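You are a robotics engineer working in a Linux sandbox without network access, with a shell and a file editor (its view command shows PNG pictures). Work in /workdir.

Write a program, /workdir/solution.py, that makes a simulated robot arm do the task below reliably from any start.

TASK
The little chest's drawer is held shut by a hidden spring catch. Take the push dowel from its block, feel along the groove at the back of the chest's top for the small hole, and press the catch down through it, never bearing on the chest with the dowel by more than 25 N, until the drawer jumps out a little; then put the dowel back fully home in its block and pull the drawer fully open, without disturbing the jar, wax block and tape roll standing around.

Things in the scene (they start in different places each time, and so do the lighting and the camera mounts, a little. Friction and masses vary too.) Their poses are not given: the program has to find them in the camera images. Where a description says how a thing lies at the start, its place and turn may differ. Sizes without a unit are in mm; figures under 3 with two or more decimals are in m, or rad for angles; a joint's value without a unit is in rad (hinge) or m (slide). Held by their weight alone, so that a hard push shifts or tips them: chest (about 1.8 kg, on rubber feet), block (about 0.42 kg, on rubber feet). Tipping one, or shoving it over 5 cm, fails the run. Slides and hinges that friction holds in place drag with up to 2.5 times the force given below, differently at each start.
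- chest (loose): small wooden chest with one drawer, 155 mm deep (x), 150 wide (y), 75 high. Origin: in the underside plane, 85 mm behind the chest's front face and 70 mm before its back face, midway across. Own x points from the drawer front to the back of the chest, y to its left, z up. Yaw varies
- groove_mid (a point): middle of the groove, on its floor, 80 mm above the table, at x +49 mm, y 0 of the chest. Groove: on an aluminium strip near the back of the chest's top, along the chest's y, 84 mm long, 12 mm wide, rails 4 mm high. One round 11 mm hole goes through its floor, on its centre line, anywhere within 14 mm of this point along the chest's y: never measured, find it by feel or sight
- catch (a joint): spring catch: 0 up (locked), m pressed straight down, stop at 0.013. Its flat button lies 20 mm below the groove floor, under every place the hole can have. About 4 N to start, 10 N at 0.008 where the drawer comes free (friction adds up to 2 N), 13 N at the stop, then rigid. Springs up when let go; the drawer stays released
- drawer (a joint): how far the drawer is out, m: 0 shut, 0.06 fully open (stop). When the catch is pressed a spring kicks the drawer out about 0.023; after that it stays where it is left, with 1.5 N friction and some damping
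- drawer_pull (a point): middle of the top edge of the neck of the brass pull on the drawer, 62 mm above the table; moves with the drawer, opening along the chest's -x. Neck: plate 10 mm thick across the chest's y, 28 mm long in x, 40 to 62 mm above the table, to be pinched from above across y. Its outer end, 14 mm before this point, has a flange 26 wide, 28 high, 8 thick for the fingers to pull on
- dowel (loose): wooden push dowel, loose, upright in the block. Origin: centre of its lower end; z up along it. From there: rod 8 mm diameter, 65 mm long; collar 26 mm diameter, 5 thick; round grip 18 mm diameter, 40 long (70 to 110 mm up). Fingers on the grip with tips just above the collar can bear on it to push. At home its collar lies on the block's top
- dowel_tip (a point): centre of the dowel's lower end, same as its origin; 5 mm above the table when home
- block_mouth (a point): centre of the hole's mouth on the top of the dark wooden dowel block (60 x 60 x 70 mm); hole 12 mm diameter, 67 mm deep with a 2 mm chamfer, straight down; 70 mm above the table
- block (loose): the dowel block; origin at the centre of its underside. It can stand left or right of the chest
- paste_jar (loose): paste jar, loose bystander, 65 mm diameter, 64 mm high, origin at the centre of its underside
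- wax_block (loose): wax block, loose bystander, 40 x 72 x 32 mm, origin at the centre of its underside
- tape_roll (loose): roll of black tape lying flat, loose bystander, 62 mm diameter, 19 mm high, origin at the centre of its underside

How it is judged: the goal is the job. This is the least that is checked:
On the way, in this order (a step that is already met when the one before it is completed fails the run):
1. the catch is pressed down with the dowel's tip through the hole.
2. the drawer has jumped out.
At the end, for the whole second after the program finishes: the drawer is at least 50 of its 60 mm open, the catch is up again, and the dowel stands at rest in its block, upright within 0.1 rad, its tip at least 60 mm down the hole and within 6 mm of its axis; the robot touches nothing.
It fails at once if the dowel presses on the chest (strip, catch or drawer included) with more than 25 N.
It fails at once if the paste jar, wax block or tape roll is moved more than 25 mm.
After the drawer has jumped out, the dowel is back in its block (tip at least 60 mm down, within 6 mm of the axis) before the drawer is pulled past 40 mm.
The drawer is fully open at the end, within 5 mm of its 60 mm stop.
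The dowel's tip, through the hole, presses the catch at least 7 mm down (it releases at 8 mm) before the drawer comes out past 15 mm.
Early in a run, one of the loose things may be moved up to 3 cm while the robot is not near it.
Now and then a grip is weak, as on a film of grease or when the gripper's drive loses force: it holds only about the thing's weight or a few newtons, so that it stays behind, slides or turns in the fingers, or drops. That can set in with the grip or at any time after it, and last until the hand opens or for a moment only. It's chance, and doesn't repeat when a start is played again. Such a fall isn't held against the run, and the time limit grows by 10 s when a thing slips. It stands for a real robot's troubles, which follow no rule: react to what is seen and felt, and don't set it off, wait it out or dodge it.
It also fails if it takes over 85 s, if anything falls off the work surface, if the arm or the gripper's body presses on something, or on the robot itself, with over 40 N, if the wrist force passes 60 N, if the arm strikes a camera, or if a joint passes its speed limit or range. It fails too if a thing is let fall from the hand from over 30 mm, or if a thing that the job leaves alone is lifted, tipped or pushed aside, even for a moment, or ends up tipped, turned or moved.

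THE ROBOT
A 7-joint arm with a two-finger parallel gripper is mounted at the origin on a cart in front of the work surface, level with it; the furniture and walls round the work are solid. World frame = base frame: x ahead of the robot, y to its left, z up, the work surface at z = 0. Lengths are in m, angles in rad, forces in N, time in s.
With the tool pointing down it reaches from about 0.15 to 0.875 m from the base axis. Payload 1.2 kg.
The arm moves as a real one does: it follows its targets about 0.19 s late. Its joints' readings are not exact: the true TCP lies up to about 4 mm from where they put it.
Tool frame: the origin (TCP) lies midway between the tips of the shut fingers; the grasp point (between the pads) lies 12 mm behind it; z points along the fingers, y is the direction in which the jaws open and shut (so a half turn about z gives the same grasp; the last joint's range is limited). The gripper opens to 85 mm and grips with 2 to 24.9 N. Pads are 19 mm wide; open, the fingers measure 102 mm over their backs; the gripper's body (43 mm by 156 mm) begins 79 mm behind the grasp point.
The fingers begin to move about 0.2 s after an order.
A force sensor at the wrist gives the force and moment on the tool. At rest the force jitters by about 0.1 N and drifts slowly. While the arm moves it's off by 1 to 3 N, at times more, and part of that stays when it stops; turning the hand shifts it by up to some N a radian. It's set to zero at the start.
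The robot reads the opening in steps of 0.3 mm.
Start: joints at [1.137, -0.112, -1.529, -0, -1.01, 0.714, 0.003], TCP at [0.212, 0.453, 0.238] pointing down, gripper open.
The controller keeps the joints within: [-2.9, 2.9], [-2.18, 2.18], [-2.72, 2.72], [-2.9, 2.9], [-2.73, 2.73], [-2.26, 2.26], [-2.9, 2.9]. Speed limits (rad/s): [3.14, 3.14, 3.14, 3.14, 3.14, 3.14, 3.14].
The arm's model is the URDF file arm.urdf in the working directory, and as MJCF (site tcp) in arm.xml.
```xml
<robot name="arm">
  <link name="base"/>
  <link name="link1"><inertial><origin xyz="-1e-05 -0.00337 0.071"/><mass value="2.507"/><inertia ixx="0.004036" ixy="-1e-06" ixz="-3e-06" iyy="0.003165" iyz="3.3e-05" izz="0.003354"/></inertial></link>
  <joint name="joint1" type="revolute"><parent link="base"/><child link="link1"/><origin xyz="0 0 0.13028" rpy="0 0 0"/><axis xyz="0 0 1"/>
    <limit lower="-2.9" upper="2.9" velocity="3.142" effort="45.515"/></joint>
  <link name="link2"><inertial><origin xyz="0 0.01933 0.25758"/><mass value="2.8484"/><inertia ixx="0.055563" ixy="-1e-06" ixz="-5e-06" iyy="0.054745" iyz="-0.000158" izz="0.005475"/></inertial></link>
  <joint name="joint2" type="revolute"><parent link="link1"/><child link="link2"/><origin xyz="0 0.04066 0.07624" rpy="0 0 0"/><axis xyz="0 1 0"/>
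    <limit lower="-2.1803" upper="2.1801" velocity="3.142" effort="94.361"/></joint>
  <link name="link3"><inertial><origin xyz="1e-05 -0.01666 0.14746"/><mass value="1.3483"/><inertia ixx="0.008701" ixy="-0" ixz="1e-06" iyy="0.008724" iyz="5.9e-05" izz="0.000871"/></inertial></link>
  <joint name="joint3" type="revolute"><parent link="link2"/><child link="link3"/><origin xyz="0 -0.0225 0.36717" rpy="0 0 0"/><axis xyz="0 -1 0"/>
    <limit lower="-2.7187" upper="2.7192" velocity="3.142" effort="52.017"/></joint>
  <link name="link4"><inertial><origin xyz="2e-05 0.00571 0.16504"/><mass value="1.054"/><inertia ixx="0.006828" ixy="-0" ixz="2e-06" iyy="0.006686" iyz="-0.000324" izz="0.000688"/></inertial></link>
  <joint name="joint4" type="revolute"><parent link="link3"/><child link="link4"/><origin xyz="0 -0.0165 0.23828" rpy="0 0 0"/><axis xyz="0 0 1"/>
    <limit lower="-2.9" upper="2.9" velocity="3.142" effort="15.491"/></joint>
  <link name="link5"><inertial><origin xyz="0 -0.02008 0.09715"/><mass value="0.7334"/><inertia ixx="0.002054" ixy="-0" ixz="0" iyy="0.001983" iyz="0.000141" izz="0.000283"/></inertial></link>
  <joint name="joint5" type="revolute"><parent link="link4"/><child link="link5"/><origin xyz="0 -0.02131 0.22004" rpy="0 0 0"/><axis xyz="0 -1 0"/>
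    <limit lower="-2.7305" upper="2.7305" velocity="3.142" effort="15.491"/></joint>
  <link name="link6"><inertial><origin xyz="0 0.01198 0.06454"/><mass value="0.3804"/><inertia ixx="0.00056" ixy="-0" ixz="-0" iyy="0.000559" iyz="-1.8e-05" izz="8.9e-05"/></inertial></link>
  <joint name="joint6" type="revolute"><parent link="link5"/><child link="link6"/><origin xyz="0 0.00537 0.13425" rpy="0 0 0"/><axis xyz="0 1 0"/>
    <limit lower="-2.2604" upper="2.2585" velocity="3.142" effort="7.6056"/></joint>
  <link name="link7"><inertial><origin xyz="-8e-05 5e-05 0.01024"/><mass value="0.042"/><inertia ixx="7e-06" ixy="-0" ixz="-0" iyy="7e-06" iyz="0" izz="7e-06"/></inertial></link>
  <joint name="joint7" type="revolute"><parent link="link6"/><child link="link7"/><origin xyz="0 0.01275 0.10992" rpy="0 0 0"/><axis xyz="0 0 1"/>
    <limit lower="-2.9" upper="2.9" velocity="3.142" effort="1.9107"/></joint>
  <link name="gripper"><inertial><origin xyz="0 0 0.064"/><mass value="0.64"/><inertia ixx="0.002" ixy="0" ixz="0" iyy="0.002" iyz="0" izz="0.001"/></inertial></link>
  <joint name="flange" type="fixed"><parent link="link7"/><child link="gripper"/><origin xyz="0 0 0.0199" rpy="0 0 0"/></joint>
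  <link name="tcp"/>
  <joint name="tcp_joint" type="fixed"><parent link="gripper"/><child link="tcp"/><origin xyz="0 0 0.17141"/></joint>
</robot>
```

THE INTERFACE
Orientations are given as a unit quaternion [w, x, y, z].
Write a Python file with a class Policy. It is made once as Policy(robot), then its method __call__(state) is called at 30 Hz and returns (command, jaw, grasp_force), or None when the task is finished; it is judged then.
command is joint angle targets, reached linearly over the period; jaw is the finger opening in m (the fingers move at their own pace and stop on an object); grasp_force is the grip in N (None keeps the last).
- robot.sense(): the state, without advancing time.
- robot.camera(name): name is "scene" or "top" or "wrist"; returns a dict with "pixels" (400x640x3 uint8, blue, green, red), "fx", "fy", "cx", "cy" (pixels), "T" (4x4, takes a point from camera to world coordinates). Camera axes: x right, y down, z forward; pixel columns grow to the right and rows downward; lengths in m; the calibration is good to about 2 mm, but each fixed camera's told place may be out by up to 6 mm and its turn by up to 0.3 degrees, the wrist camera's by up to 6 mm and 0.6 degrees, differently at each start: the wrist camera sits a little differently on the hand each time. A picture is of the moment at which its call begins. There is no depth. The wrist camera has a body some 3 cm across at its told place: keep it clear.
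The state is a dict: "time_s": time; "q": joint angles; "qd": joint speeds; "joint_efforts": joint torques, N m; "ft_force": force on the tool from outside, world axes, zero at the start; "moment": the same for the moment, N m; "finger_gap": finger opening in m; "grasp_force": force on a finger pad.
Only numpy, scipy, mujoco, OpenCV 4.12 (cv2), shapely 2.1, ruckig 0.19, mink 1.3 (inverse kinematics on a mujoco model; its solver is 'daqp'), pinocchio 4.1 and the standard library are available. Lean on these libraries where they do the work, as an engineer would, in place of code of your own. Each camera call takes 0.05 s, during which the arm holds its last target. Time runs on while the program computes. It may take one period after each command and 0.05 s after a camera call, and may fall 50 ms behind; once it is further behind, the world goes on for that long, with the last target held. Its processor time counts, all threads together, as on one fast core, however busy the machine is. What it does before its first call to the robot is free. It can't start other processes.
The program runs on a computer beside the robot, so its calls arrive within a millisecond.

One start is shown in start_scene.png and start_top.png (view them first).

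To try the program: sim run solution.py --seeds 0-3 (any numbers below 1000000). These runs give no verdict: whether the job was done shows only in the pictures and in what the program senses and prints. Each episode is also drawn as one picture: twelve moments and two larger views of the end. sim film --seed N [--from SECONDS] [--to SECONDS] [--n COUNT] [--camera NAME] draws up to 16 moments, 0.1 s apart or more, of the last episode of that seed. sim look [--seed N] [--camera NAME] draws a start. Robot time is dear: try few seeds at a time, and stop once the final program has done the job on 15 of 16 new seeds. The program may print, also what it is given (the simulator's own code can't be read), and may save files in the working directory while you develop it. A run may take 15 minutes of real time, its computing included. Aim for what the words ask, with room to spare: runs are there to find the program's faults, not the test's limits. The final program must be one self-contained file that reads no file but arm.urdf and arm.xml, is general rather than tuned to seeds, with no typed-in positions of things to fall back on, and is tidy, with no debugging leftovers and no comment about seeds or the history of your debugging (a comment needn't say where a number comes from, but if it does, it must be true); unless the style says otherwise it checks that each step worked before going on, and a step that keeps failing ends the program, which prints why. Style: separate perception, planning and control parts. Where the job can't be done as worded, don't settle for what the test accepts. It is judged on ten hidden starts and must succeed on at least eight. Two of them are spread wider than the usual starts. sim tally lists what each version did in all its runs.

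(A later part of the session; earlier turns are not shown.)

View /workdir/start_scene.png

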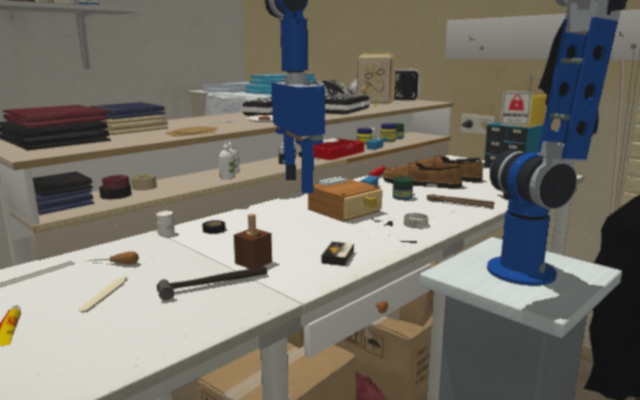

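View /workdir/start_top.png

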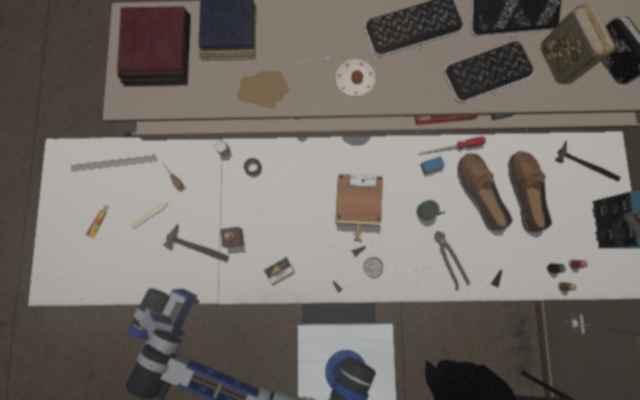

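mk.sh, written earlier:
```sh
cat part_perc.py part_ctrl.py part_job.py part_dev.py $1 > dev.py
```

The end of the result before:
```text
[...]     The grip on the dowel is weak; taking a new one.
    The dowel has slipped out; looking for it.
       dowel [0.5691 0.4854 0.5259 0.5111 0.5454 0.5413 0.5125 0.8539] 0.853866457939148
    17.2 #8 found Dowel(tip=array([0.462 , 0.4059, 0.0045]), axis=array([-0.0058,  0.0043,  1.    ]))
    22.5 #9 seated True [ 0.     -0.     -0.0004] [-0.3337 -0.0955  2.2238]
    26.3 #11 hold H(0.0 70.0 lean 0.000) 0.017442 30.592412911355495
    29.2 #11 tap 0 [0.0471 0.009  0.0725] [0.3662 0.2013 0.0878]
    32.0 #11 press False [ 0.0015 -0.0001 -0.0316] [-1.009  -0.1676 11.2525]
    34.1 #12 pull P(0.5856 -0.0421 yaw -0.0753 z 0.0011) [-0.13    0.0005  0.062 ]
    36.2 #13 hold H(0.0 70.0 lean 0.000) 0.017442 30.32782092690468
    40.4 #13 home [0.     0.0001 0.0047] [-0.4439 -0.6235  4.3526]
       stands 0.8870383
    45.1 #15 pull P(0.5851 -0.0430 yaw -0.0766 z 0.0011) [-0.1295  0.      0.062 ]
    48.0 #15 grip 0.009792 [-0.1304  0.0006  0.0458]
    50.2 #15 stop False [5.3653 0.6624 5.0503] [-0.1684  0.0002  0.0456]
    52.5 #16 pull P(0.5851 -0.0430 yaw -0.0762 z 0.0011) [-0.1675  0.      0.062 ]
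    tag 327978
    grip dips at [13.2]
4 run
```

```bash
cd /workdir; ls; cat mk.sh; wc -l part_*.py; cat part_perc.py
```

```bash
cd /workdir; cat part_ctrl.py; cat part_dev.py; cat hooks.py
```

```bash
cd /workdir; cat part_job.py
```

```text
arm.urdf
arm.xml
base.py
col.py
d
dev.py
ed.py
h.py
hooks.py
ikt.py
ld.py
m.png
mk.sh
mont.py
part_ctrl.py
part_dev.py
part_job.py
part_perc.py
pics
probe0.py
probe1.py
probe2.py
probe3.py
probe4.py
start_scene.png
start_top.png
t0.py
t1.py
t2.py
v2.py
cat part_perc.py part_ctrl.py part_job.py part_dev.py $1 > dev.py
  165 part_ctrl.py
   24 part_dev.py
  454 part_job.py
  506 part_perc.py
 1149 total
"""Release the chest's hidden catch with the dowel, put the dowel back and open the drawer.

Perception turns pictures into poses, Arm (control) turns tool poses into joint targets,
and Job (planning) strings the steps together and checks each of them.
Lengths are in m, angles in rad, forces in N.
"""
from dataclasses import dataclass, replace
from itertools import combinations, permutations, product

import cv2
import mink
import mujoco
import numpy as np
import ruckig
from scipy.ndimage import gaussian_filter1d
from scipy.optimize import least_squares, minimize
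from scipy.spatial.transform import Rotation

cv2.setNumThreads(1)
DEBUG=True

# The chest, in its own frame.
CHEST_TOP = 0.075
CHEST_X, CHEST_HALF_Y = (-0.085, 0.070), 0.075
STUDS = np.array([[x, y, CHEST_TOP] for x in (-0.075, 0.060) for y in (-0.065, 0.065)])
STUD_RADIUS = 0.006
GROOVE_X, GROOVE_FLOOR, RAIL_TOP = 0.049, 0.080, 0.084
HOLE_RADIUS, HOLE_RANGE = 0.0055, 0.014
BUTTON_TOP = 0.060
PULL_X, PULL_TOP = -0.1085, 0.062                   # middle of the pull's neck, drawer shut
DRAWER_TRAVEL = 0.060

BLOCK_HALF, BLOCK_TOP = 0.030, 0.070

# The dowel: radii, and heights above its tip.
ROD_RADIUS, COLLAR_RADIUS, GRIP_RADIUS = 0.004, 0.013, 0.009
COLLAR_FOOT, COLLAR_TOP, DOWEL_LENGTH = 0.065, 0.070, 0.110
GRIP_MIDDLE = (COLLAR_TOP + DOWEL_LENGTH) / 2
HOME_HEIGHT = BLOCK_TOP - COLLAR_FOOT               # of the tip, with the dowel home

BENCH_X, BENCH_Y = (0.20, 0.80), (-0.56, 0.56)      # the part of the bench that is searched
UP = np.array([0.0, 0.0, 1.0])


def wrap(angle):
    return (angle + np.pi) % (2 * np.pi) - np.pi


def unit(yaw):
    return np.array([np.cos(yaw), np.sin(yaw), 0.0])


@dataclass(frozen=True)
class Place:
    """A frame that stands level: its origin and its turn about the vertical."""
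    x: float
    y: float
    yaw: float = 0.0
    z: float = 0.0

    def to_world(self, points):
        return np.asarray(points) @ self.axes().T + [self.x, self.y, self.z]

    def to_local(self, points):
        return (np.asarray(points) - [self.x, self.y, self.z]) @ self.axes()

    def axes(self):
        return np.column_stack([unit(self.yaw), unit(self.yaw + np.pi / 2), UP])


@dataclass(frozen=True)
class Dowel:
    """The dowel's pose in the world: its tip, and the unit vector from there to its grip."""
    tip: np.ndarray
    axis: np.ndarray

    @property
    def grip(self):
        return self.tip + GRIP_MIDDLE * self.axis

    @classmethod
    def about_grip(cls, grip, direction):
        axis = direction / np.linalg.norm(direction)
        return cls(grip - GRIP_MIDDLE * axis, axis)


@dataclass(frozen=True)
class Hold:
    """How the dowel lies between the pads: its tip in the tool frame and its lean about the jaw axis."""
    tip: np.ndarray
    lean: float

    @classmethod
    def between(cls, tool, dowel):
        tip, pointing = (dowel.tip - tool[:3, 3]) @ tool[:3, :3], -dowel.axis @ tool[:3, :3]
        return cls(tip * [1, 0, 1], np.arctan2(pointing[0], pointing[2]))

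    @property
    def pointing(self):
        return np.array([np.sin(self.lean), 0.0, np.cos(self.lean)])

    @property
    def fit_to_press(self):
        return abs(self.lean) < 0.12 and self.tip[2] < COLLAR_TOP + 0.012

    def dowel(self, tool):
        return Dowel(tool[:3, :3] @ self.tip + tool[:3, 3], -tool[:3, :3] @ self.pointing)

    def slipped(self, slide, shift, turn):
        """The hold after a slide along the dowel, a shift across it and a turn about its grip."""
        grip = self.tip + (slide - GRIP_MIDDLE) * self.pointing + shift * np.cross([0, 1, 0], self.pointing)
        turned = replace(self, lean=self.lean + turn)
        return replace(turned, tip=grip + GRIP_MIDDLE * turned.pointing)


SEATED = Hold(COLLAR_TOP * UP, 0.0)                 # upright, with the fingertips on the collar


# ---------------------------------------------------------------- perception

@dataclass(frozen=True)
class View:
    """A picture with its pinhole camera; `tool` is the hand's pose when it was taken."""
    pixels: np.ndarray
    focal: np.ndarray
    centre: np.ndarray
    pose: np.ndarray
    tool: np.ndarray

    def project(self, points):
        local = (np.asarray(points) - self.pose[:3, 3]) @ self.pose[:3, :3]
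        return local[..., :2] / local[..., 2:] * self.focal + self.centre

    def sample(self, points):
        """Colours at a 2-D array of world points; black outside the picture."""
        uv = self.project(points).astype(np.float32)
        return cv2.remap(self.pixels, uv, None, cv2.INTER_LINEAR).astype(np.float32)

    def plan(self, place, xs, ys, height):
        """The level plane at `height` seen from above, indexed [x, y] in the frame `place`."""
        x, y = np.meshgrid(xs, ys, indexing="ij")
        return self.sample(place.to_world(np.dstack([x, y, np.full_like(x, height)])))

    def remounted(self, error):
        """The same view with the camera shifted and turned by the 6-vector `error`."""
        change = np.eye(4)
        change[:3, :3], change[:3, 3] = Rotation.from_rotvec(error[3:]).as_matrix(), error[:3]
        return replace(self, pose=self.pose @ change)


def redness(colours):
    """High on wood and brass, near zero on white, grey and black, in light or shadow."""
    blue, red = colours[..., 0], colours[..., 2]
    return (red - blue) / (red + blue + 10)


def best_match(image, shape, half, step, yaws):
    """Where `shape(x, y)` stands out most from its surroundings: (contrast, row, column, yaw)."""
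    ticks = np.arange(-half, half + 1) * step
    x, y = np.meshgrid(ticks, ticks, indexing="ij")
    matches = []
    for yaw in yaws:
        c, s = np.cos(yaw), np.sin(yaw)
        inside = cv2.GaussianBlur(shape(c * x + s * y, c * y - s * x).astype(np.float32), (0, 0), 1)
        kernel = inside / inside.sum() - (1 - inside) / (1 - inside).sum()
        _, score, _, (column, row) = cv2.minMaxLoc(cv2.matchTemplate(image, kernel, cv2.TM_CCORR))
        matches.append((score, row + half, column + half, yaw))
    return max(matches)


def survey(view):
    """Rough places of the chest and the block from the top camera; None for one not seen."""
    step = 0.003
    xs, ys = np.arange(*BENCH_X, step), np.arange(*BENCH_Y, step)
    plan = view.plan(Place(0, 0), xs, ys, CHEST_TOP)
    plan *= 170 / np.median(plan, axis=(0, 1))
    wood = np.clip(redness(plan) / 0.15, 0, 1)
    dark_wood = wood * np.clip((130 - plan[..., 2]) / 40, 0, 1)

    def lid(x, y):
        strip = (x > 0.028) & (abs(y) < 0.042)
        return (x > CHEST_X[0]) & (x < CHEST_X[1]) & (abs(y) < CHEST_HALF_Y) & ~strip

    def block_top(x, y):
        return (np.maximum(abs(x), abs(y)) < BLOCK_HALF + 0.002) & (np.hypot(x, y) > 0.01)

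    found = (best_match(wood, lid, 34, step, np.radians(np.arange(-60, 61, 4))),
             best_match(dark_wood, block_top, 16, step, np.radians(np.arange(-45, 45, 10))))
    return [Place(xs[row], ys[column], yaw) if score > 0.25 else None
            for score, row, column, yaw in found]


def edge_points(view, points, normals, feature, reach):
    """Move each point along its normal to the steepest rise of `feature` within `reach`."""
    step = 0.00025
    offsets = np.arange(-reach, reach + step / 2, step)
    profiles = feature(view.sample(points[:, None] + normals[:, None] * offsets[:, None]))
    slopes = gaussian_filter1d(profiles, 2.0, axis=1, order=1, mode="nearest")
    peak = slopes[:, 1:-1].argmax(axis=1) + 1
    before, top, after = (slopes[np.arange(len(peak)), peak + k] for k in (-1, 0, 1))
    fraction = np.clip(0.5 * (after - before) / (2 * top - before - after + 1e-9), -1, 1)
    return points + normals * (offsets[peak] + fraction * step)[:, None]


def fit_disc(view, centre, radius, feature):
    """Centre of a level disc that is lower in `feature` than its surroundings, or None."""
    normals = np.array([unit(a) for a in np.linspace(0, 2 * np.pi, 36, endpoint=False)])
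    rim = edge_points(view, centre + radius * normals, normals, feature, 0.0025)
    fit = least_squares(lambda p: 1000 * (np.hypot(*(rim[:, :2] - p[:2]).T) - p[2]),
                        [*centre[:2], radius], loss="cauchy", f_scale=0.3, x_scale=0.001)
    if np.mean(abs(fit.fun) < 0.5) < 0.65 or abs(fit.x[2] - radius) > 0.001:
        return None
    return np.array([*fit.x[:2], centre[2]])


def align(local, world):
    """The level frame that best carries the points `local` onto `world`."""
    a, b = (p[:, 0] + 1j * p[:, 1] for p in (local, world))
    yaw = np.angle(np.vdot(a - a.mean(), b - b.mean()))
    origin = b.mean() - a.mean() * np.exp(1j * yaw)
    return Place(origin.real, origin.imag, yaw, world[0, 2] - local[0, 2])


def find_studs(view, guess):
    """The black studs in the lid's corners: (their indices, world points), or None."""
    step = 0.001
    ticks = np.arange(-0.14, 0.14, step)
    plan = view.plan(guess, ticks, ticks, CHEST_TOP)
    not_wood = (cv2.GaussianBlur(redness(plan), (0, 0), 0.7) < 0.17).astype(np.uint8)
    _, _, stats, centres = cv2.connectedComponentsWithStats(not_wood, connectivity=4)
    discs = []
    for area, (column, row) in zip(stats[:, cv2.CC_STAT_AREA], centres):
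        if 0.5 < area * step ** 2 / (np.pi * STUD_RADIUS ** 2) < 1.5:
            rough = guess.to_world([ticks[0] + row * step, ticks[0] + column * step, CHEST_TOP])
            discs.append(fit_disc(view, rough, STUD_RADIUS, redness))
    discs = np.array([disc for disc in discs if disc is not None])
    for count in (4, 3, 2):
        for chosen in combinations(range(len(discs)), count):
            world = discs[list(chosen)]
            for indices in map(list, permutations(range(4), count)):
                place = align(STUDS[indices], world)
                if (abs(wrap(place.yaw - guess.yaw)) < 0.6
                        and np.hypot(place.x - guess.x, place.y - guess.y) < 0.06
                        and abs(place.to_world(STUDS[indices]) - world).max() < 0.005):
                    return indices, world
    return None


def locate_chest(view, guess):
    found = find_studs(view, guess)
    return None if found is None else align(STUDS[found[0]], found[1])


def calibrate(views, guess):
    """The wrist camera's mounting error, from views of the chest with the hand turned about.

    Returns (error, chest's place, rms misfit in pixels), or None if too few views show the studs.
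    """
    sightings = []
    for view in views:
        found = find_studs(view, guess)
        if found is not None:
            sightings.append((view, STUDS[found[0]], view.project(found[1])))
            guess = align(STUDS[found[0]], found[1])
    if len(sightings) < 3:
        return None

    def misfit(p):
        lean = Rotation.from_rotvec([*p[10:], 0])
        return np.concatenate([
            (view.remounted(p[:6]).project(Place(*p[6:10]).to_world(lean.apply(studs))) - seen).ravel()
            for view, studs, seen in sightings])

    start = np.array([0, 0, 0, 0, 0, 0, guess.x, guess.y, guess.yaw, 0, 0, 0])
    spread = np.array([0.004] * 3 + [0.006] * 3 + [1, 1, 1, 0.002, 0.004, 0.004])
    fit = least_squares(lambda p: np.r_[misfit(p) / 0.3, (p - start) / spread], start, x_scale=0.01)
    return fit.x[:6], Place(*fit.x[6:10]), np.sqrt(np.mean(misfit(fit.x) ** 2))


def brightness(colours):
    return np.log(colours[..., 0] + 10)


def locate_hole(view, chest):
    """The centre of the hole in the groove's floor, in the chest's frame, or None."""
    step = 0.0005
    xs = GROOVE_X + np.arange(-0.011, 0.011, step)
    ys = np.arange(-HOLE_RANGE - 0.011, HOLE_RANGE + 0.011, step)
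    darkness = -brightness(view.plan(chest, xs, ys, GROOVE_FLOOR))
    score, row, column, _ = best_match(darkness, lambda x, y: np.hypot(x, y) < HOLE_RADIUS, 15, step, [0])
    rough = chest.to_world([xs[row], ys[column], GROOVE_FLOOR])
    centre = fit_disc(view, rough, HOLE_RADIUS, brightness) if score > 0.15 else None
    return None if centre is None else chest.to_local(centre)


def block_outline(view, place):
    """Points along the block's silhouette in `view`, and the way out of it at each, in the block's frame."""
    middle, half = BLOCK_TOP / 2 * UP, np.array([BLOCK_HALF, BLOCK_HALF, BLOCK_TOP / 2])
    camera = place.to_local(view.pose[:3, 3])
    points, normals = [], []
    for one, other in combinations(np.vstack([np.eye(3), -np.eye(3)]), 2):
        edge, corner = np.cross(one, other), middle + (one + other) * half
        if edge.any() and (one @ (camera - corner) > 0) != (other @ (camera - corner) > 0):
            normal = np.cross(edge, camera - corner)
            points.append(corner + np.linspace(-0.85, 0.85, 15)[:, None] * edge * half)
            normals.append(np.tile(normal * np.sign(normal @ (one + other)) / np.linalg.norm(normal), (15, 1)))
    points, normals = np.vstack(points), np.vstack(normals)
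    pixels = view.project(place.to_world(points))
    shown = ((pixels > 12) & (pixels < np.array(view.pixels.shape[1::-1]) - 12)).all(axis=1)
    return points[shown], normals[shown]


def fit_block(view, place):
    """The block's place from its dark silhouette, starting a few mm off; None if that does not fit."""
    for reach in (0.007, 0.002):
        points, normals = block_outline(view, place)
        if len(points) < 30:
            return None
        rim = edge_points(view, place.to_world(points), normals @ place.axes().T, brightness, reach)

        def misfit(p):
            return 1000 * (((Place(*p[:3], place.z).to_local(rim) - points) * normals).sum(axis=1) - p[3])

        fit = least_squares(misfit, [place.x, place.y, place.yaw, 0], loss="cauchy", f_scale=0.4, x_scale=0.001)
        place = Place(*fit.x[:3], place.z)
    return place if np.mean(abs(fit.fun) < 0.6) > 0.65 and abs(fit.x[3]) < 0.002 else None


def locate_block(view, guess):
    """The block's place from a view from above, some cm round `guess`; None if it is not there."""
    step = 0.002
    ticks = np.arange(-0.095, 0.095, step)
    plan = view.plan(guess, ticks, ticks, BLOCK_TOP)
    dark = np.clip((0.5 - plan[..., 0] / np.percentile(plan[..., 0], 90)) / 0.15, 0, 1)
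    _, row, column, yaw = best_match(dark * np.clip(redness(plan) / 0.12, 0, 1),
                                     lambda x, y: np.maximum(abs(x), abs(y)) < BLOCK_HALF,
                                     23, step, np.radians(np.arange(-45, 45, 5)))
    return fit_block(view, Place(*guess.to_world([ticks[row], ticks[column], 0])[:2], guess.yaw + yaw, guess.z))


def locate_pull(view, chest):
    """The middle of the top of the pull's neck, in the chest's frame, or None."""
    step = 0.0005
    xs, ys = PULL_X + np.arange(-DRAWER_TRAVEL - 0.036, 0.036, step), np.arange(-0.036, 0.036, step)
    brass = np.clip(redness(view.plan(chest, xs, ys, PULL_TOP)) / 0.3, 0, 1)

    def tee(x, y):
        return (x > 0) & (abs(y) < 0.005) | (x > -0.008) & (x <= 0) & (abs(y) < 0.013)

    score, row, column, _ = best_match(brass, tee, 36, step, [0])
    return np.array([xs[row] + 0.014, ys[column], PULL_TOP]) if score > 0.5 else None


def dowel_outlines(view, dowel):
    """Pixels on the rims of the rod, the collar and the grip, a little inset as their edges are blurred."""
    heights, radii = np.array([(0.001, 0.8 * ROD_RADIUS), (COLLAR_FOOT, ROD_RADIUS),
                               (COLLAR_FOOT, COLLAR_RADIUS), (COLLAR_TOP, COLLAR_RADIUS),
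                               (COLLAR_TOP, GRIP_RADIUS), (DOWEL_LENGTH - 0.002, GRIP_RADIUS)]).T[..., None, None]
    angles = np.linspace(0, 2 * np.pi, 16, endpoint=False)[:, None]
    first = np.cross(dowel.axis, np.eye(3)[np.argmin(abs(dowel.axis))])
    first /= np.linalg.norm(first)
    circle = 0.96 * (np.cos(angles) * first + np.sin(angles) * np.cross(dowel.axis, first))
    rims = dowel.tip + heights * dowel.axis + radii * circle
    return view.project(rims.reshape(3, -1, 3))


def silhouette(view, dowel, margin):
    """The dowel as `view` would show it: (a window of the picture, its coverage from 0 to 1)."""
    outlines = dowel_outlines(view, dowel)
    size = np.array(view.pixels.shape[1::-1])
    low = np.clip(outlines.min(axis=(0, 1)).astype(int) - margin, 0, size - 1)
    high = np.clip(outlines.max(axis=(0, 1)).astype(int) + margin + 1, low + 1, size)
    fine = np.zeros(2 * (high - low)[::-1], np.uint8)
    for outline in outlines:
        cv2.fillConvexPoly(fine, cv2.convexHull(np.int32((outline - low) * 2 + 1)), 255)
    return np.s_[low[1]:high[1], low[0]:high[0]], cv2.resize(fine, high - low, interpolation=cv2.INTER_AREA) / np.float32(255)


def contrast(view, wood, dowel):
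    """From -1 to 1: how much more `wood` there is inside the dowel's silhouette than just round it."""
    window, inside = silhouette(view, dowel, 5)
    around = cv2.dilate(inside, cv2.getStructuringElement(cv2.MORPH_ELLIPSE, (9, 9))) - inside
    return np.vdot(wood[window], inside / (inside.sum() + 20) - around / (around.sum() + 20))


def climb(score, start, steps):
    """A local maximum of `score` near `start`: (parameters, score)."""
    simplex = np.vstack([np.zeros(len(steps)), np.eye(len(steps))])
    fit = minimize(lambda p: -score(start + p * steps), simplex[0], method="Nelder-Mead",
                   options={"initial_simplex": simplex, "xatol": 0.05, "fatol": 0.002, "maxfev": 50 * len(steps)})
    return start + fit.x * steps, -fit.fun


def thick_spots(wood):
    """Pixels in the middle of patches of `wood` about as thick as the dowel's grip, thickest first."""
    thickness = cv2.distanceTransform(np.uint8(wood > 0.5), cv2.DIST_L2, 3)
    thickness[(thickness > 25) | (thickness < cv2.dilate(thickness, np.ones((5, 5))))] = 0
    for _ in range(10):
        _, radius, _, pixel = cv2.minMaxLoc(thickness)
        if radius < 5:
            return
        cv2.circle(thickness, pixel, int(3 * radius), 0, -1)
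        yield pixel


def poses_along_ray(views, woods, pixel):
    """The best standing, leaning and lying (grip, axis) for a dowel thickest at `pixel` of the first view."""
    camera = views[0].pose[:3, 3]
    ray = views[0].pose[:3, :3] @ [*(pixel - views[0].centre) / views[0].focal, 1]
    spots = camera + ray * ((np.arange(0.008, 0.18, 0.005) - camera[2]) / ray[2])[:, None]
    woods = [cv2.GaussianBlur(wood, (0, 0), 3) for wood in woods]
    level = np.array([unit(yaw) for yaw in np.linspace(0, 2 * np.pi, 72, endpoint=False)])
    for axes in (UP[None], 0.6 * level[::3] + 0.8 * UP, level):
        axes = np.tile(axes, (2 * len(spots), 1))
        count = len(axes) // 2
        grips = np.tile(np.repeat(spots, count // len(spots), axis=0), (2, 1))
        grips[count:] += (GRIP_MIDDLE - COLLAR_TOP) * axes[count:]
        spines = grips[:, None] + (np.linspace(0, DOWEL_LENGTH, 12)[:, None] - GRIP_MIDDLE) * axes[:, None]
        cover = sum(cv2.remap(wood, np.float32(view.project(spines)), None, cv2.INTER_LINEAR).sum(axis=1)
                    for view, wood in zip(views, woods))
        yield np.r_[grips[cover.argmax()], axes[cover.argmax()]]


class DowelFinder:
    """Finds the dowel by its colour, which it learns from a view of the dowel seated in the fingers."""

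    def __init__(self, view):
        colours = view.pixels[::4, ::4].reshape(-1, 3)
        bench = np.median(colours[colours[:, 0] >= np.percentile(colours[:, 0], 80)], axis=0)
        self.balance = np.float32(bench.mean() / bench)
        grip = SEATED.dowel(view.tool)
        heights = np.linspace(GRIP_MIDDLE, DOWEL_LENGTH - 0.004, 20)[:, None, None]
        across = np.linspace(-0.005, 0.005, 15)[:, None] * view.tool[:3, 1]
        smooth = replace(view, pixels=self.balanced(view))
        self.warmth = np.percentile(self.tones(smooth.sample(grip.tip + heights * grip.axis + across))[1], 70)

    def balanced(self, view):
        return cv2.GaussianBlur(view.pixels.astype(np.float32), (0, 0), 1.0) * self.balance

    @staticmethod
    def tones(colours):
        """Saturation and warmth of hue, both chosen to be little affected by glare."""
        blue, green, red = np.moveaxis(colours, -1, 0)
        return ((red - blue) / np.maximum(red + blue - 60, 35),
                (red - green) / np.maximum(red - blue, 1) + 0.4 * redness(colours))

    def wood(self, view):
        """From 0 to 1 for each pixel: how like the dowel it is."""
        saturation, warmth = self.tones(self.balanced(view))
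        warmer = warmth - self.warmth
        return np.clip(np.minimum.reduce([(saturation - 0.12) / 0.07, (0.09 - warmer) / 0.05, (warmer + 0.2) / 0.06]),
                       0, 1)

    def in_hand(self, view, expected):
        """How the dowel lies in the fingers now: `expected`, unless the picture shows that it has slipped."""
        evidence = 2 * self.wood(view) - 1
        blue, _, red = cv2.split(self.balanced(view))
        # The blue fingers and black pads may hide the dowel, and shoes and shelves of much
        # the same colour may lie behind its grip: none of these counts either way.
        evidence[((blue > 1.3 * red + 4) | (red < 50)) & (evidence < 0)] = 0
        evidence[int(view.project(view.tool[:3, 3])[1]) + 40:] = 0

        def score(slip):
            hold = expected.slipped(*slip)
            window, inside = silhouette(view, hold.dowel(view.tool), 1)
            buried = max(0, COLLAR_TOP - hold.tip @ hold.pointing)
            doubt = np.array([buried / 0.02, slip[1] / 0.012, slip[2] / 1.5])
            return np.vdot(evidence[window], inside) / 2000 - doubt @ doubt

        start = max(product(np.arange(-0.018, 0.037, 0.006), [0], np.arange(-0.32, 0.33, 0.08)), key=score)
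        slip, best = climb(score, np.array(start), np.array([0.003, 0.001, 0.04]))
        hold = expected.slipped(*slip)
        DEBUG and print('   slip',slip*1000,hold,'%.3f %.3f'%(best,score(np.zeros(3))))
        moved = abs(hold.tip - expected.tip) > [0.002, 1, 0.0035]
        return hold if moved.any() and best > max(0.2, score(np.zeros(3)) + 0.02) else expected

    def stands_at(self, view, tip):
        """Whether the dowel stands upright there, to within the play of its hole."""
        wood = self.wood(view)
        shifts = product((-0.002, 0, 0.002), (-0.002, 0, 0.002), [0])
        best = max(contrast(view, wood, Dowel(tip + shift, UP)) for shift in shifts)
        DEBUG and print('   stands',best)
        return best > 0.62

    def anywhere(self, views, chest):
        """The pose of the dowel wherever it stands or lies, from two views some way apart, or None."""
        woods = [self.wood(view) for view in views]

        def score(p):
            dowel = Dowel.about_grip(p[:3], p[3:])
            sunk = max(0, -dowel.tip[2] - 0.003)
            return np.mean([contrast(view, wood, dowel) for view, wood in zip(views, woods)]) - sunk / 0.03

        def on_drawer(p):
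            x, y, z = chest.to_local(p[:3])
            return PULL_X - 0.05 < x < CHEST_X[0] + 0.002 and abs(y) < CHEST_HALF_Y + 0.005 and 0.025 < z < 0.083

        starts = [start for pixel in thick_spots(woods[0]) for start in poses_along_ray(views, woods, pixel)]
        steps = np.array([0.004, 0.004, 0.006, 0.15, 0.15, 0.15])
        fits = [climb(score, start, steps) for start in sorted(starts, key=score)[-8:]]
        fits = [fit for fit in fits if not on_drawer(fit[0])]       # its front is of the same wood
        if not fits:
            return None
        pose, best = climb(score, max(fits, key=lambda fit: fit[1])[0], steps / 2)
        DEBUG and print('   dowel',np.array([f[1] for f in fits]),best)
        return Dowel.about_grip(pose[:3], pose[3:]) if best > 0.7 else None
```

```text


# ---------------------------------------------------------------- control

PERIOD = 1 / 30
JOINT_SPEED = 2.4
MAX_TURN = 2.8          # of the hand's heading away from the arm's own direction


def bearing(point):
    return np.arctan2(point[1], point[0])


def hand_axes(heading, pitch):
    """The tool's axes. It points down at pitch 0, with the camera on the side `heading`."""
    return Rotation.from_euler("ZY", [heading, np.pi + pitch]).as_matrix()


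class Arm:
    """Tool motions. Each one is a generator that sets `goal` and yields once per control period.

    A goal is (x, y, z, heading, pitch) of the TCP.
    """

    def __init__(self):
        model = mujoco.MjModel.from_xml_path("arm.xml")
        self.commanded, self.measured = mink.Configuration(model), mink.Configuration(model)
        self.reach = mink.FrameTask("tcp", "site", position_cost=1.0, orientation_cost=0.3, lm_damping=1e-3)
        self.posture = mink.PostureTask(model, cost=[0, 0, 0, 0.003, 0, 0.003, 0])
        self.posture.set_target(np.array([0, 0, 0, 0, 0, 0.7, 0]))
        self.limits = [mink.ConfigurationLimit(model, min_distance_from_limits=0.03),
                       mink.VelocityLimit(model, {f"joint{n}": JOINT_SPEED for n in range(1, 8)})]
        self.goal = self.state = self.tool = None
        self.jaw, self.squeeze = 0.085, 10.0

    def update(self, state):
        self.state = state
        self.measured.update(state["q"])
        self.tool = self.measured.get_transform_frame_to_world("tcp", "site").as_matrix()
        if self.goal is None:
            self.commanded.update(state["q"])
            self.goal = np.array([*self.position, np.arctan2(-self.tool[1, 0], -self.tool[0, 0]), 0.0])

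    def command(self):
        heading = bearing(self.goal) + np.clip(self.goal[3] - bearing(self.goal), -MAX_TURN, MAX_TURN)
        self.reach.set_target(mink.SE3.from_rotation_and_translation(
            mink.SO3.from_matrix(hand_axes(heading, self.goal[4])), self.goal[:3]))
        for _ in range(2):
            speeds = mink.solve_ik(self.commanded, [self.reach, self.posture], PERIOD / 2, "daqp", 1e-8,
                                   limits=self.limits)
            self.commanded.integrate_inplace(speeds, PERIOD / 2)
        return self.commanded.q.copy(), self.jaw, self.squeeze

    @property
    def position(self):
        return self.tool[:3, 3]

    @property
    def force(self):
        return np.asarray(self.state["ft_force"])

    @property
    def gap(self):
        return self.state["finger_gap"]

    @property
    def grips_firmly(self):
        return self.state["grasp_force"] > 0.6 * self.squeeze

    def wait(self, seconds):
        for _ in range(round(seconds / PERIOD)):
            yield

    def settle(self):
        """Wait until the arm has caught up with its goal."""
        yield from self.wait(0.2)
        for _ in range(10):
            if np.linalg.norm(self.position - self.goal[:3]) < 0.0005 and abs(self.state["qd"]).max() < 0.015:
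                break
            yield

    def move(self, position, heading=None, pitch=None, speed=0.45, acceleration=1.2):
        """A straight, jerk-limited move."""
        plan = ruckig.InputParameter(5)
        plan.current_position = list(self.goal)
        plan.target_position = [*position, self.goal[3] if heading is None else heading,
                                self.goal[4] if pitch is None else pitch]
        plan.max_velocity = [speed] * 3 + [2.0, 1.0]
        plan.max_acceleration = [acceleration] * 3 + [6.0, 3.0]
        plan.max_jerk = [8 * acceleration] * 3 + [50.0, 20.0]
        plan.synchronization = ruckig.Synchronization.Phase
        path = ruckig.Trajectory(5)
        ruckig.Ruckig(5).calculate(plan, path)
        for tick in range(1, int(path.duration / PERIOD) + 2):
            self.goal = np.array(path.at_time(min(tick * PERIOD, path.duration))[0])
            yield

    def shift(self, offset, **limits):
        yield from self.move(self.goal[:3] + offset, **limits)

    def guarded(self, steps, limit, zero):
        """Run the motion `steps`, but stop where the tool is if its force changes by `limit`. Returns whether it did."""
        for _ in steps:
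            yield
            if np.linalg.norm(self.force - zero) > limit:
                self.goal[:3] = self.position
                return True
        return False

    def set_jaw(self, opening, squeeze=None):
        """Order the fingers to `opening` and wait until they are there or have stopped."""
        self.jaw, self.squeeze = opening, squeeze or self.squeeze
        yield from self.wait(0.25)
        gaps = []
        while len(gaps) < 4 or (abs(gaps[-1] - gaps[-4]) > 0.0004 and len(gaps) < 60):
            gaps.append(self.gap)
            yield

    def rest_force(self):
        """The force reading averaged over a few periods."""
        readings = []
        for _ in range(3):
            readings.append(self.force)
            yield
        return np.mean(readings, axis=0)

    def probe(self, depth, speed, limit, zero):
        """Creep down until the tool has sunk by `depth` or is resisted with `limit`; returns whether it was.

        Forces count from the reading `zero`. The tool gives way to side loads, so that nothing jams.
        """
        if depth <= 0:
            return False
        bottom = self.position[2] - depth
        for _ in range(round((depth + 0.015) / speed / PERIOD)):
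            push = self.force - zero
            if push[2] > limit or self.position[2] <= bottom:
                break
            side_load = np.hypot(*push[:2])
            if side_load > 1.2:
                self.goal[:2] += push[:2] / side_load * min(0.002 * (side_load - 1.2), 0.006) * PERIOD
            self.goal[2] -= speed * PERIOD
            yield
        self.goal[2] = self.position[2]
        return push[2] > limit

    def drag(self, target, floor, zero):
        """Slide the tool toward `target` under light pressure, until it is there or meets a wall.

        Returns True as soon as it sinks below the height `floor`.
        """
        way = target[:2] - self.position[:2]
        length = np.hypot(*way)
        direction = way / max(length, 1e-6)
        for _ in range(round((length / 0.007 + 1.5) / PERIOD)):
            push = self.force - zero
            arrived = (target[:2] - self.position[:2]) @ direction < 0.0005
            if self.position[2] < floor or arrived or -push[:2] @ direction > 3.0 + 0.3 * push[2]:
                break
            if push[2] > 1.5:
                self.goal[:2] += direction * 0.007 * PERIOD
            self.goal[2] += np.clip(0.003 * (push[2] - 3.5), -0.01, 0.01) * PERIOD
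            yield
        self.goal[:2] = self.position[:2]
        return self.position[2] < floor


import pickle,time,traceback,os
np.set_printoptions(precision=4,suppress=True,linewidth=200)
Place.__repr__=lambda p:'P(%.4f %.4f yaw %.4f z %.4f)'%(p.x,p.y,p.yaw,p.z)
Hold.__repr__=lambda h:'H(%.1f %.1f lean %.3f)'%(h.tip[0]*1e3,h.tip[2]*1e3,h.lean)
LOG=[];PICS=[]
_pic=Job.picture
def pic(s,cam):
    v=_pic(s,cam); PICS.append(dict(vars(v),name=cam,t=s.arm.state['time_s'])); return v
Job.picture=pic
Job.note=lambda s,*a:(a[0]=='cal' and a[1] is not None and a[1][2]>.4) or print('%.1f #%d'%(s.arm.state['time_s'],len(PICS)-1),*a)
_P=Policy
class Policy(_P):
    def __call__(s,st):
        try: r=_P.__call__(s,st)
        except Exception: traceback.print_exc(); r=None
        LOG.append(dict(st,goal=s.arm.goal.copy(),tool=s.arm.tool,jaw=s.arm.jaw))
        if r is None or (st['time_s']>84.5 and len(LOG)%60==0) or 84.5<st['time_s']<84.54:
            tag='%d'%(PICS[0]['pose'][0,3]*1e6); print('tag',tag)
            g=[l['grasp_force'] for l in LOG if l['jaw']==0 and l['finger_gap']<0.0185 and l['finger_gap']>0.009]
            print('grip dips at',[round(b['time_s'],1) for a,b in zip(LOG,LOG[1:]) if b['jaw']==0 and a['grasp_force']>20 and b['grasp_force']<=20])
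            pickle.dump((LOG,PICS),open('d/r_%s.pkl'%tag,'wb'))
        return r
SC=SCEN
def tag(): return int(PICS[0]['pose'][0,3]*1e6) if PICS else 0
_hole=Job.hole
def hole(s):
    return _hole(s)+np.array(SC.get(tag(),{}).get('hole',[0,0,0]))@s.chest.axes().T
Job.hole=hole
_sb=Job.sight_block
def sb(s,h):
    v=yield from _sb(s,h)
    b=SC.get(tag(),{}).get('block')
    if b and h>.15: s.block=replace(s.block,x=s.block.x+b[0],y=s.block.y+b[1])
    return v
Job.sight_block=sb
_cmd=Arm.command
def cmd(s):
    q,j,f=_cmd(s); t=SC.get(tag(),{}).get('drop')
    if t and t<s.state['time_s']<t+.3: j=0.024
    return q,j,f
Arm.command=cmd
_sh=Job.sight_hole
def sh(s,v):
    _sh(s,v)
    if SC.get(tag(),{}).get('blind'): s.hole_sightings.clear()
Job.sight_hole=sh
```

```text


# ---------------------------------------------------------------- planning

CAMERA_OFFSET = 0.0665      # of the wrist camera from the tool's axis
CARRY_HEIGHT = 0.125        # of the dowel's tip: it clears the chest even if it slides in the fingers
PRESS_DEPTH, PRESS_FORCE = 0.011, 16.0
AJAR, FIRM = 0.045, 24.0    # finger opening for an approach, and grip force
REST_TILT = np.arcsin((COLLAR_RADIUS - GRIP_RADIUS) / (DOWEL_LENGTH - COLLAR_TOP))  # lying on collar and grip
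SLANT = 0.75                # the hand's pitch for taking a lying dowel
SLANT_TURN = 2.3            # its turn from the arm's direction when it then holds the dowel upright
SHELF_X = 0.785             # the hand stays short of the shelves behind the bench
EMPTY = 0.012               # fingers closer than this do not hold the dowel
TRIES = 3


class Failure(Exception):
    """A step has kept failing, and the job is given up."""


class Dropped(Exception):
    """The dowel is neither in the fingers nor known to be home."""


class Job:
    """The steps of the task, as generators that drive the arm."""

    def __init__(self, robot, arm):
        self.robot, self.arm = robot, arm
        self.mount_error = np.zeros(6)
        self.height_error = 0.0         # of the arm's readings, felt on the dowel's collar
        self.chest = self.block = self.finder = None
        self.hole_sightings = []
        self.side = 1                   # which way the hand turns to bring its camera round
        self.hold = SEATED
        self.presses, self.released = 0, False

    def run(self):
        yield from self.find_things()
        yield from self.calibrate_camera()
        lost = False
        for _ in range(TRIES + 2):
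            try:
                yield from self.use_dowel(lost)
                lost = False
            except Dropped:
                print("The dowel has slipped out; looking for it.")
                lost = True
                continue
            if self.released:
                yield from self.open_drawer()
                return
            if self.presses >= TRIES:
                raise Failure("the drawer does not jump out")
        raise Failure("the dowel keeps slipping")

    def use_dowel(self, lost):
        """Fetch the dowel, press the catch if that is still to do and the hold allows it, and put it home."""
        if lost:
            dowel = yield from self.search_for_dowel()
            if np.linalg.norm(self.block.to_local(dowel.grip) - (HOME_HEIGHT + GRIP_MIDDLE) * UP) < 0.012:
                return
            yield from self.retrieve(dowel)
        else:
            yield from self.take_from_block()
        yield from self.while_held(self.release_catch())
        yield from self.while_held(self.insert_in_block())
        yield from self.leave_at_home()

    # Looking

    def picture(self, camera):
        shot = self.robot.camera(camera)
        view = View(shot["pixels"], np.array([shot["fx"], shot["fy"]]), np.array([shot["cx"], shot["cy"]]),
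                    np.asarray(shot["T"]), self.arm.tool)
        return view.remounted(self.mount_error) if camera == "wrist" else view

    def look_from(self, position, heading, pitch=0.0):
        yield from self.arm.move(position, heading, pitch)
        yield from self.arm.settle()
        return self.picture("wrist")

    def work_heading(self, point):
        """The heading that keeps the camera on the robot's side, away from the shelf."""
        return bearing(point) + self.side * MAX_TURN

    def find_things(self):
        for _ in range(TRIES):
            self.chest, self.block = survey(self.picture("top"))
            self.note('survey',self.chest,self.block)
            if self.chest and self.block:
                self.side = -1 if self.chest.y > 0 else 1
                return
            yield from self.arm.wait(0.5)
        raise Failure("the top camera does not show the chest and the block")

    def calibrate_camera(self):
        """Turn the hand over the chest until the latest views agree; the chest may be moved meanwhile."""
        self.arm.jaw = AJAR
        views = []
        for turn, height in zip((0, 0.33, 0.67, 1, 0.6, 0.2, 0.6, 1), (0.25, 0.18) * 4):
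            middle = self.chest.to_world(STUDS.mean(axis=0) * [1, 1, 0])
            heading = bearing(middle) + self.side * turn * MAX_TURN
            views.append((yield from self.look_from(middle + height * UP, heading)))
            for recent in (views[-4:], views[-3:]) if len(views) >= 4 else ():
                result = calibrate(recent, self.chest)
                self.note('cal',result)
                if result is not None and result[2] < 0.4:
                    self.mount_error, self.chest, _ = result
                    self.block = replace(self.block, z=self.chest.z)
                    for view in recent:
                        self.sight_hole(view.remounted(self.mount_error))
                    return
        raise Failure("the wrist camera's views of the chest do not agree")

    def sight_hole(self, view):
        """Update the chest's place and note where the hole shows."""
        self.chest = locate_chest(view, self.chest) or self.chest
        hole = locate_hole(view, self.chest)
        self.note('hole',self.chest,hole)
        if hole is not None:
            self.hole_sightings.append(hole)

    def hole(self):
        """The hole's place in the world; the middle of the groove, to feel from, if it was never seen."""
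        return self.chest.to_world(np.median(self.hole_sightings or [[GROOVE_X, 0, GROOVE_FLOOR]], axis=0))

    def sight_block(self, height):
        """Put the camera straight above the block and measure its place."""
        for attempt in range(TRIES + 1):
            spot = self.block.to_world(height * UP)
            heading = self.work_heading(spot)
            view = yield from self.look_from(spot - CAMERA_OFFSET * unit(heading), heading)
            block = locate_block(view, self.block)
            self.note('block',block)
            if block is None:
                height += 0.02
                continue
            self.block = block
            if np.linalg.norm(block.to_local(view.pose[:3, 3])[:2]) < BLOCK_HALF - 0.005:
                return view
        raise Failure("the wrist camera does not show the block")

    def sight_pull(self, position, heading):
        """The pull's place in the chest's frame, or None; notes whether the drawer has come out."""
        view = yield from self.look_from(position, heading)
        self.chest = locate_chest(view, self.chest) or self.chest
        pull = locate_pull(view, self.chest)
        self.note('pull',self.chest,pull)
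        self.released |= pull is not None and PULL_X - pull[0] > 0.008
        return pull

    # Handling the dowel

    def while_held(self, steps):
        """Run `steps`, but break off as soon as the fingers close on nothing."""
        for _ in steps:
            yield
            if self.arm.gap < EMPTY:
                raise Dropped

    def check_hold(self, view):
        self.hold = self.finder.in_hand(view, self.hold)
        self.note('hold',self.hold,self.arm.gap,self.arm.state['grasp_force'])

    def hand_for(self, tip, heading):
        """(position, heading, pitch) of the hand that stands the held dowel upright with its tip at `tip`."""
        pitch = -self.hold.lean
        return tip + self.height_error * UP - hand_axes(heading, pitch) @ self.hold.tip, heading, pitch

    def tip_height(self):
        return self.hold.dowel(self.arm.tool).tip[2] - self.height_error - self.chest.z

    def raise_dowel(self):
        yield from self.arm.shift(max(CARRY_HEIGHT - self.tip_height(), 0) * UP, speed=0.15, acceleration=0.4)

    def grip_upright(self, collar, margin):
        """Come down round a standing dowel, feel for its collar from `margin` above, and grip it."""
        arm = self.arm
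        if np.linalg.norm(arm.goal[:2] - collar[:2]) > 0.008:
            yield from arm.move(collar + 0.06 * UP, self.work_heading(collar), 0.0)
        yield from arm.move(collar + margin * UP, pitch=0.0, speed=0.12, acceleration=0.6)
        yield from arm.set_jaw(2 * GRIP_RADIUS + 0.0025)
        zero = yield from arm.rest_force()
        touched = yield from arm.probe(2 * margin, 0.01, 2.0, zero)
        self.note('seated',touched,arm.position-collar,arm.force-zero)
        yield from arm.set_jaw(0.0, FIRM)
        self.hold = SEATED
        return touched

    def take_from_block(self):
        """Lift the dowel out; if the grip feels weak on the way, set it down again and take a new one."""
        arm = self.arm
        yield from self.sight_block(0.135)
        collar = self.block.to_world((HOME_HEIGHT + COLLAR_TOP) * UP)
        for _ in range(TRIES):
            touched = yield from self.grip_upright(collar, 0.007)
            if touched and abs(arm.position[2] - collar[2]) < 0.005 and arm.gap > EMPTY:
                self.height_error = arm.position[2] - collar[2]
                self.finder = DowelFinder(self.picture("wrist"))
                for _ in self.while_held(self.raise_dowel()):
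                    if not arm.grips_firmly:
                        break
                    yield
                else:
                    return
                print("The grip on the dowel is weak; taking a new one.")
                yield from self.while_held(self.lower_into_block())
            yield from arm.set_jaw(AJAR)
        raise Failure("the hand gets no firm grip on the dowel")

    def release_catch(self):
        """Press the catch until the drawer is seen to be out, unless the dowel needs a new grip first."""
        arm = self.arm
        while not self.released and self.presses < TRIES and self.hold.fit_to_press:
            hole = self.hole()
            heading = self.work_heading(hole)
            beyond = hole + 0.018 * unit(bearing(hole)) + (CARRY_HEIGHT - GROOVE_FLOOR) * UP
            view = yield from self.look_from(*self.hand_for(beyond, heading))
            self.sight_hole(view)
            self.check_hold(view)
            if not self.hold.fit_to_press:
                return
            self.presses += 1
            yield from self.press_through(self.hole(), heading)
            yield from self.raise_dowel()
            yield from self.sight_pull(self.chest.to_world([-0.06, 0, arm.goal[2]]), heading)

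    def press_through(self, hole, heading):
        """Enter the hole where it was seen, or else feel for it, and press the catch down."""
        arm = self.arm
        across, along = self.chest.axes().T[:2]
        level = self.hand_for(hole, heading)[0]
        # Depths are reckoned as if the fingertips were on the collar: a slipped dowel may slide back that far.
        seated = level[2] + COLLAR_TOP - self.hold.tip[2]
        entered, button = seated - 0.004, seated - GROOVE_FLOOR + BUTTON_TOP

        def tap(offset, height):
            yield from arm.move(*self.hand_for(hole + offset * across + height * UP, heading), speed=0.08,
                                acceleration=0.4)
            yield from arm.settle()
            reading = yield from arm.rest_force()
            yield from arm.probe(arm.position[2] - entered + 0.003, 0.018, 3.0, reading)
            self.note('tap',offset,self.chest.to_local(self.hold.dowel(arm.tool).tip),arm.force-reading)
            return reading

        landings = {}
        for offset in (0, 0.0022, -0.0022):
            zero = yield from tap(offset, 0.008 if landings else 0.016)
            if arm.position[2] < entered:
                break
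            landings[offset] = arm.position[2]
            yield from arm.move([*arm.goal[:2], level[2] + 0.008], speed=0.08, acceleration=0.4)
        else:
            offset = np.mean([where for where, height in landings.items() if height < min(landings.values()) + 0.0015])
            zero = yield from tap(offset, 0.008)
            ends = np.array([-1, 1]) * (HOLE_RANGE + 0.003) - self.chest.to_local(hole)[1]
            for end in sorted(ends, key=abs):
                if (yield from arm.drag(level + offset * across + end * along, entered, zero)):
                    break
            else:
                self.note('not felt')
                return
            self.note('felt',self.chest.to_local(self.hold.dowel(arm.tool).tip),arm.force-zero)
        yield from arm.probe(self.tip_height() - BUTTON_TOP - 0.003, 0.025, 5.0, zero)
        b=yield from arm.probe(arm.position[2] - button + PRESS_DEPTH, 0.01, PRESS_FORCE, zero)
        self.note('press',b,self.hold.dowel(arm.tool).tip-hole,arm.force-zero)

    def insert_in_block(self):
        """Put the tip into the block's hole, trying round it if it misses, and lower the dowel home."""
        arm = self.arm
        if abs(self.hold.lean) < 0.3:
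            view = yield from self.sight_block(CARRY_HEIGHT + COLLAR_TOP)
            block = self.block
        else:
            # The arm's readings err differently with the hand aslant, so the block is measured in that pose.
            heading = bearing([self.block.x, self.block.y]) + self.side * SLANT_TURN
            yield from arm.move(*self.hand_for(self.block.to_world(CARRY_HEIGHT * UP), heading))
            view = yield from self.look_from(*self.hand_for(self.block.to_world((BLOCK_TOP + 0.02) * UP), heading))
            block = fit_block(view, self.block) or self.block
            self.note('slant block',block,self.block)
        self.check_hold(view)
        heading, above = arm.goal[3], block.to_world((BLOCK_TOP + 0.012) * UP)
        for offset in [0] + [0.005 * unit(heading + k * np.pi / 3) for k in (0, 3, 1, 4, 2, 5)]:
            yield from arm.move(*self.hand_for(above + offset, heading), speed=0.15, acceleration=0.7)
            yield from self.lower_into_block()
            if self.tip_height() > HOME_HEIGHT + 0.015 and abs(self.tip_height() - BLOCK_TOP) > 0.005:
                self.check_hold(self.picture("wrist"))
            if self.tip_height() < HOME_HEIGHT + 0.015:
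                return
            yield from arm.shift((BLOCK_TOP + 0.012 - self.tip_height()) * UP, speed=0.1, acceleration=0.5)
        raise Failure("the dowel does not go into its block")

    def lower_into_block(self):
        """Slowly through the mouth, briskly down the hole, and slowly until the collar lands."""
        arm = self.arm
        yield from arm.settle()
        zero = yield from arm.rest_force()
        if not (yield from arm.probe(self.tip_height() - BLOCK_TOP + 0.006, 0.022, 4.0, zero)):
            down = max(arm.goal[2] - arm.position[2] + self.tip_height() - HOME_HEIGHT - 0.005, 0)
            if not (yield from arm.guarded(arm.shift(-down * UP, speed=0.06, acceleration=0.4), 8.0, zero)):
                yield from arm.probe(self.tip_height() - HOME_HEIGHT + 0.008, 0.012, 3.5, zero)
        self.note('home',self.block.to_local(self.hold.dowel(arm.tool).tip),arm.force-zero)

    def leave_at_home(self):
        arm = self.arm
        yield from arm.set_jaw(AJAR)
        yield from arm.move([*arm.goal[:2], self.block.z + 0.145])
        view = yield from self.look_from(self.block.to_world(0.145 * UP), arm.goal[3])
        if not self.finder.stands_at(view, self.block.to_world(HOME_HEIGHT * UP)):
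            raise Dropped

    # Getting a dropped dowel back

    def search_for_dowel(self):
        """Let go, rise, and look round the place where the dowel was lost."""
        arm = self.arm
        place = arm.position * [1, 1, 0]
        yield from arm.set_jaw(AJAR)
        yield from arm.move([*arm.goal[:2], 0.24])
        arm.jaw = 0.085
        heading = self.work_heading(place)
        ahead, aside = unit(bearing(place)), unit(heading + np.pi / 2)
        for reach, swing in ((-0.04, 0), (-0.18, 0), (0, 0.16), (0, -0.16), (-0.04, 0)):
            centre = place + reach * ahead + swing * aside + 0.28 * UP
            views = []
            for offset in (-0.06, 0.06):
                views.append((yield from self.look_from(centre + offset * aside, heading)))
            dowel = self.finder.anywhere(views, self.chest)
            self.note('found',dowel)
            if dowel is not None:
                return dowel
        raise Failure("the dropped dowel cannot be found")

    def retrieve(self, dowel):
        """Pick the dowel up so that it can be held upright."""
        if dowel.axis[2] > 0.95:
            self.arm.jaw = AJAR
            yield from self.grip_upright(dowel.tip + COLLAR_TOP * dowel.axis, 0.012)
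        else:
            towards_tip = bearing(-dowel.axis)
            turn = wrap(towards_tip - bearing(dowel.grip))
            if abs(turn) > MAX_TURN or dowel.grip[0] + 0.1 * np.cos(towards_tip) > SHELF_X:
                turn = wrap(turn + np.pi)
            yield from self.grip_fallen(dowel, bearing(dowel.grip) + turn, 0.0)
            if abs(self.hold.lean) > 1.05:
                yield from self.while_held(self.lay_on_lid())
                yield from self.regrip_aslant()
        yield from self.while_held(self.raise_dowel())

    def grip_fallen(self, dowel, heading, pitch):
        """Reach down beside the grip until the pads cover it or the fingertips touch what it lies on."""
        arm = self.arm
        if dowel.grip[0] + 0.03 + 0.06 * abs(np.sin(heading)) > SHELF_X:
            raise Failure("the dropped dowel lies too near the shelf to be picked up")
        arm.jaw = 0.032
        yield from arm.move([*dowel.grip[:2], max(dowel.grip[2] + 0.025, 0.11)], heading, pitch)
        yield from arm.settle()
        zero = yield from arm.rest_force()
        approach = arm.move(dowel.grip + 0.005 * UP, speed=0.08, acceleration=0.5)
        blocked = (yield from arm.guarded(approach, 7.0, zero)) or (
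            yield from arm.probe(arm.position[2] - dowel.grip[2] + 0.013, 0.015, 3.0, zero))
        self.note('reach',blocked,arm.position-dowel.grip,arm.force-zero)
        if arm.position[2] > dowel.grip[2] + 0.005:
            raise Dropped
        if blocked:
            yield from arm.shift(0.002 * UP)
        yield from arm.set_jaw(0.0, FIRM)
        self.hold = Hold.between(arm.tool, replace(dowel, tip=dowel.tip + self.height_error * UP))
        self.note('fallen hold',self.hold,arm.gap)

    def lay_on_lid(self):
        """Lay the dowel across the chest's lid, where nothing is in the way of a slanting hand."""
        arm = self.arm
        yield from arm.move([*arm.goal[:2], 0.14], speed=0.2, acceleration=0.6)
        heading = self.chest.yaw - np.sign(self.hold.lean) * self.side * np.pi / 2
        towards_tip = unit(self.chest.yaw + self.side * np.pi / 2)
        pitch = np.clip(np.copysign(np.pi / 2 + REST_TILT, self.hold.lean) - self.hold.lean, -0.5, 0.5)
        spot = self.chest.to_world([-0.03, 0, 0]) - 0.025 * towards_tip
        yield from arm.move(spot + 0.14 * UP, heading, pitch)
        yield from arm.move(spot + (CHEST_TOP + 0.02) * UP, speed=0.12, acceleration=0.6)
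        yield from arm.settle()
        zero = yield from arm.rest_force()
        b=yield from arm.probe(0.025, 0.015, 2.5, zero)
        self.note('laid',b,self.hold.dowel(arm.tool),arm.force-zero)

    def regrip_aslant(self):
        """Let the laid dowel settle and take it again with the hand leaning back from its tip."""
        arm = self.arm
        laid = self.hold.dowel(arm.tool)
        yield from arm.set_jaw(0.032)
        yield from arm.shift(0.025 * UP)
        heading = bearing(arm.goal) + wrap(bearing(-laid.axis) - bearing(arm.goal))
        rest = CHEST_TOP + COLLAR_RADIUS - (GRIP_MIDDLE - COLLAR_TOP) * np.sin(REST_TILT)
        resting = Dowel.about_grip(laid.grip * [1, 1, 0] + (self.chest.z + rest) * UP,
                                   -unit(heading) - np.tan(REST_TILT) * UP)
        yield from self.grip_fallen(resting, heading, -SLANT)
        yield from self.while_held(arm.shift(0.04 * UP, speed=0.15, acceleration=0.5))

    # The drawer

    def open_drawer(self):
        arm = self.arm
        for attempt in range(TRIES + 1):
            pull = yield from self.sight_pull(self.chest.to_world([PULL_X - 0.055, 0, 0.145 + 0.01 * attempt]),
                                              self.chest.yaw)
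            if pull is None:
                continue
            remaining = DRAWER_TRAVEL - (PULL_X - pull[0])
            if remaining < 0.0025:
                return
            if attempt < TRIES:
                yield from self.pull_out(self.chest.to_world(pull), remaining)
        raise Failure("the drawer does not open fully")

    def pull_out(self, neck, remaining):
        """Pinch the neck just behind the flange and draw the drawer to its stop."""
        arm = self.arm
        out = -unit(self.chest.yaw)
        yield from arm.move(neck + 0.001 * out + (self.height_error + 0.025) * UP)
        yield from arm.settle()
        zero = yield from arm.rest_force()
        if not (yield from arm.guarded(arm.shift(-0.041 * UP, speed=0.07, acceleration=0.5), 8.0, zero)):
            yield from arm.set_jaw(0.0, FIRM)
            zero = yield from arm.rest_force()
            self.note('grip',arm.gap,self.chest.to_local(arm.position))
            if arm.gap > 0.006:
                # Slightly downward, so as not to take the chest's weight off its feet.
                stroke = arm.shift((remaining + 0.001) * out - 0.001 * UP, speed=0.035, acceleration=0.1)
                b=yield from arm.guarded(stroke, 12.0, zero)
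                yield from arm.settle()
                self.note('stop',b,arm.force-zero,self.chest.to_local(arm.position))
            yield from arm.set_jaw(AJAR)
        yield from arm.shift(0.04 * UP)

    def note(self,*a): pass


class Policy:
    def __init__(self, robot):
        self.arm = Arm()
        self.job = Job(robot, self.arm)
        self.steps = self.job.run()

    def __call__(self, state):
        self.arm.update(state)
        try:
            next(self.steps)
        except StopIteration:
            return None
        except Failure as failure:
            print(f"Giving up: {failure}.")
            return None
        return self.arm.command()
```

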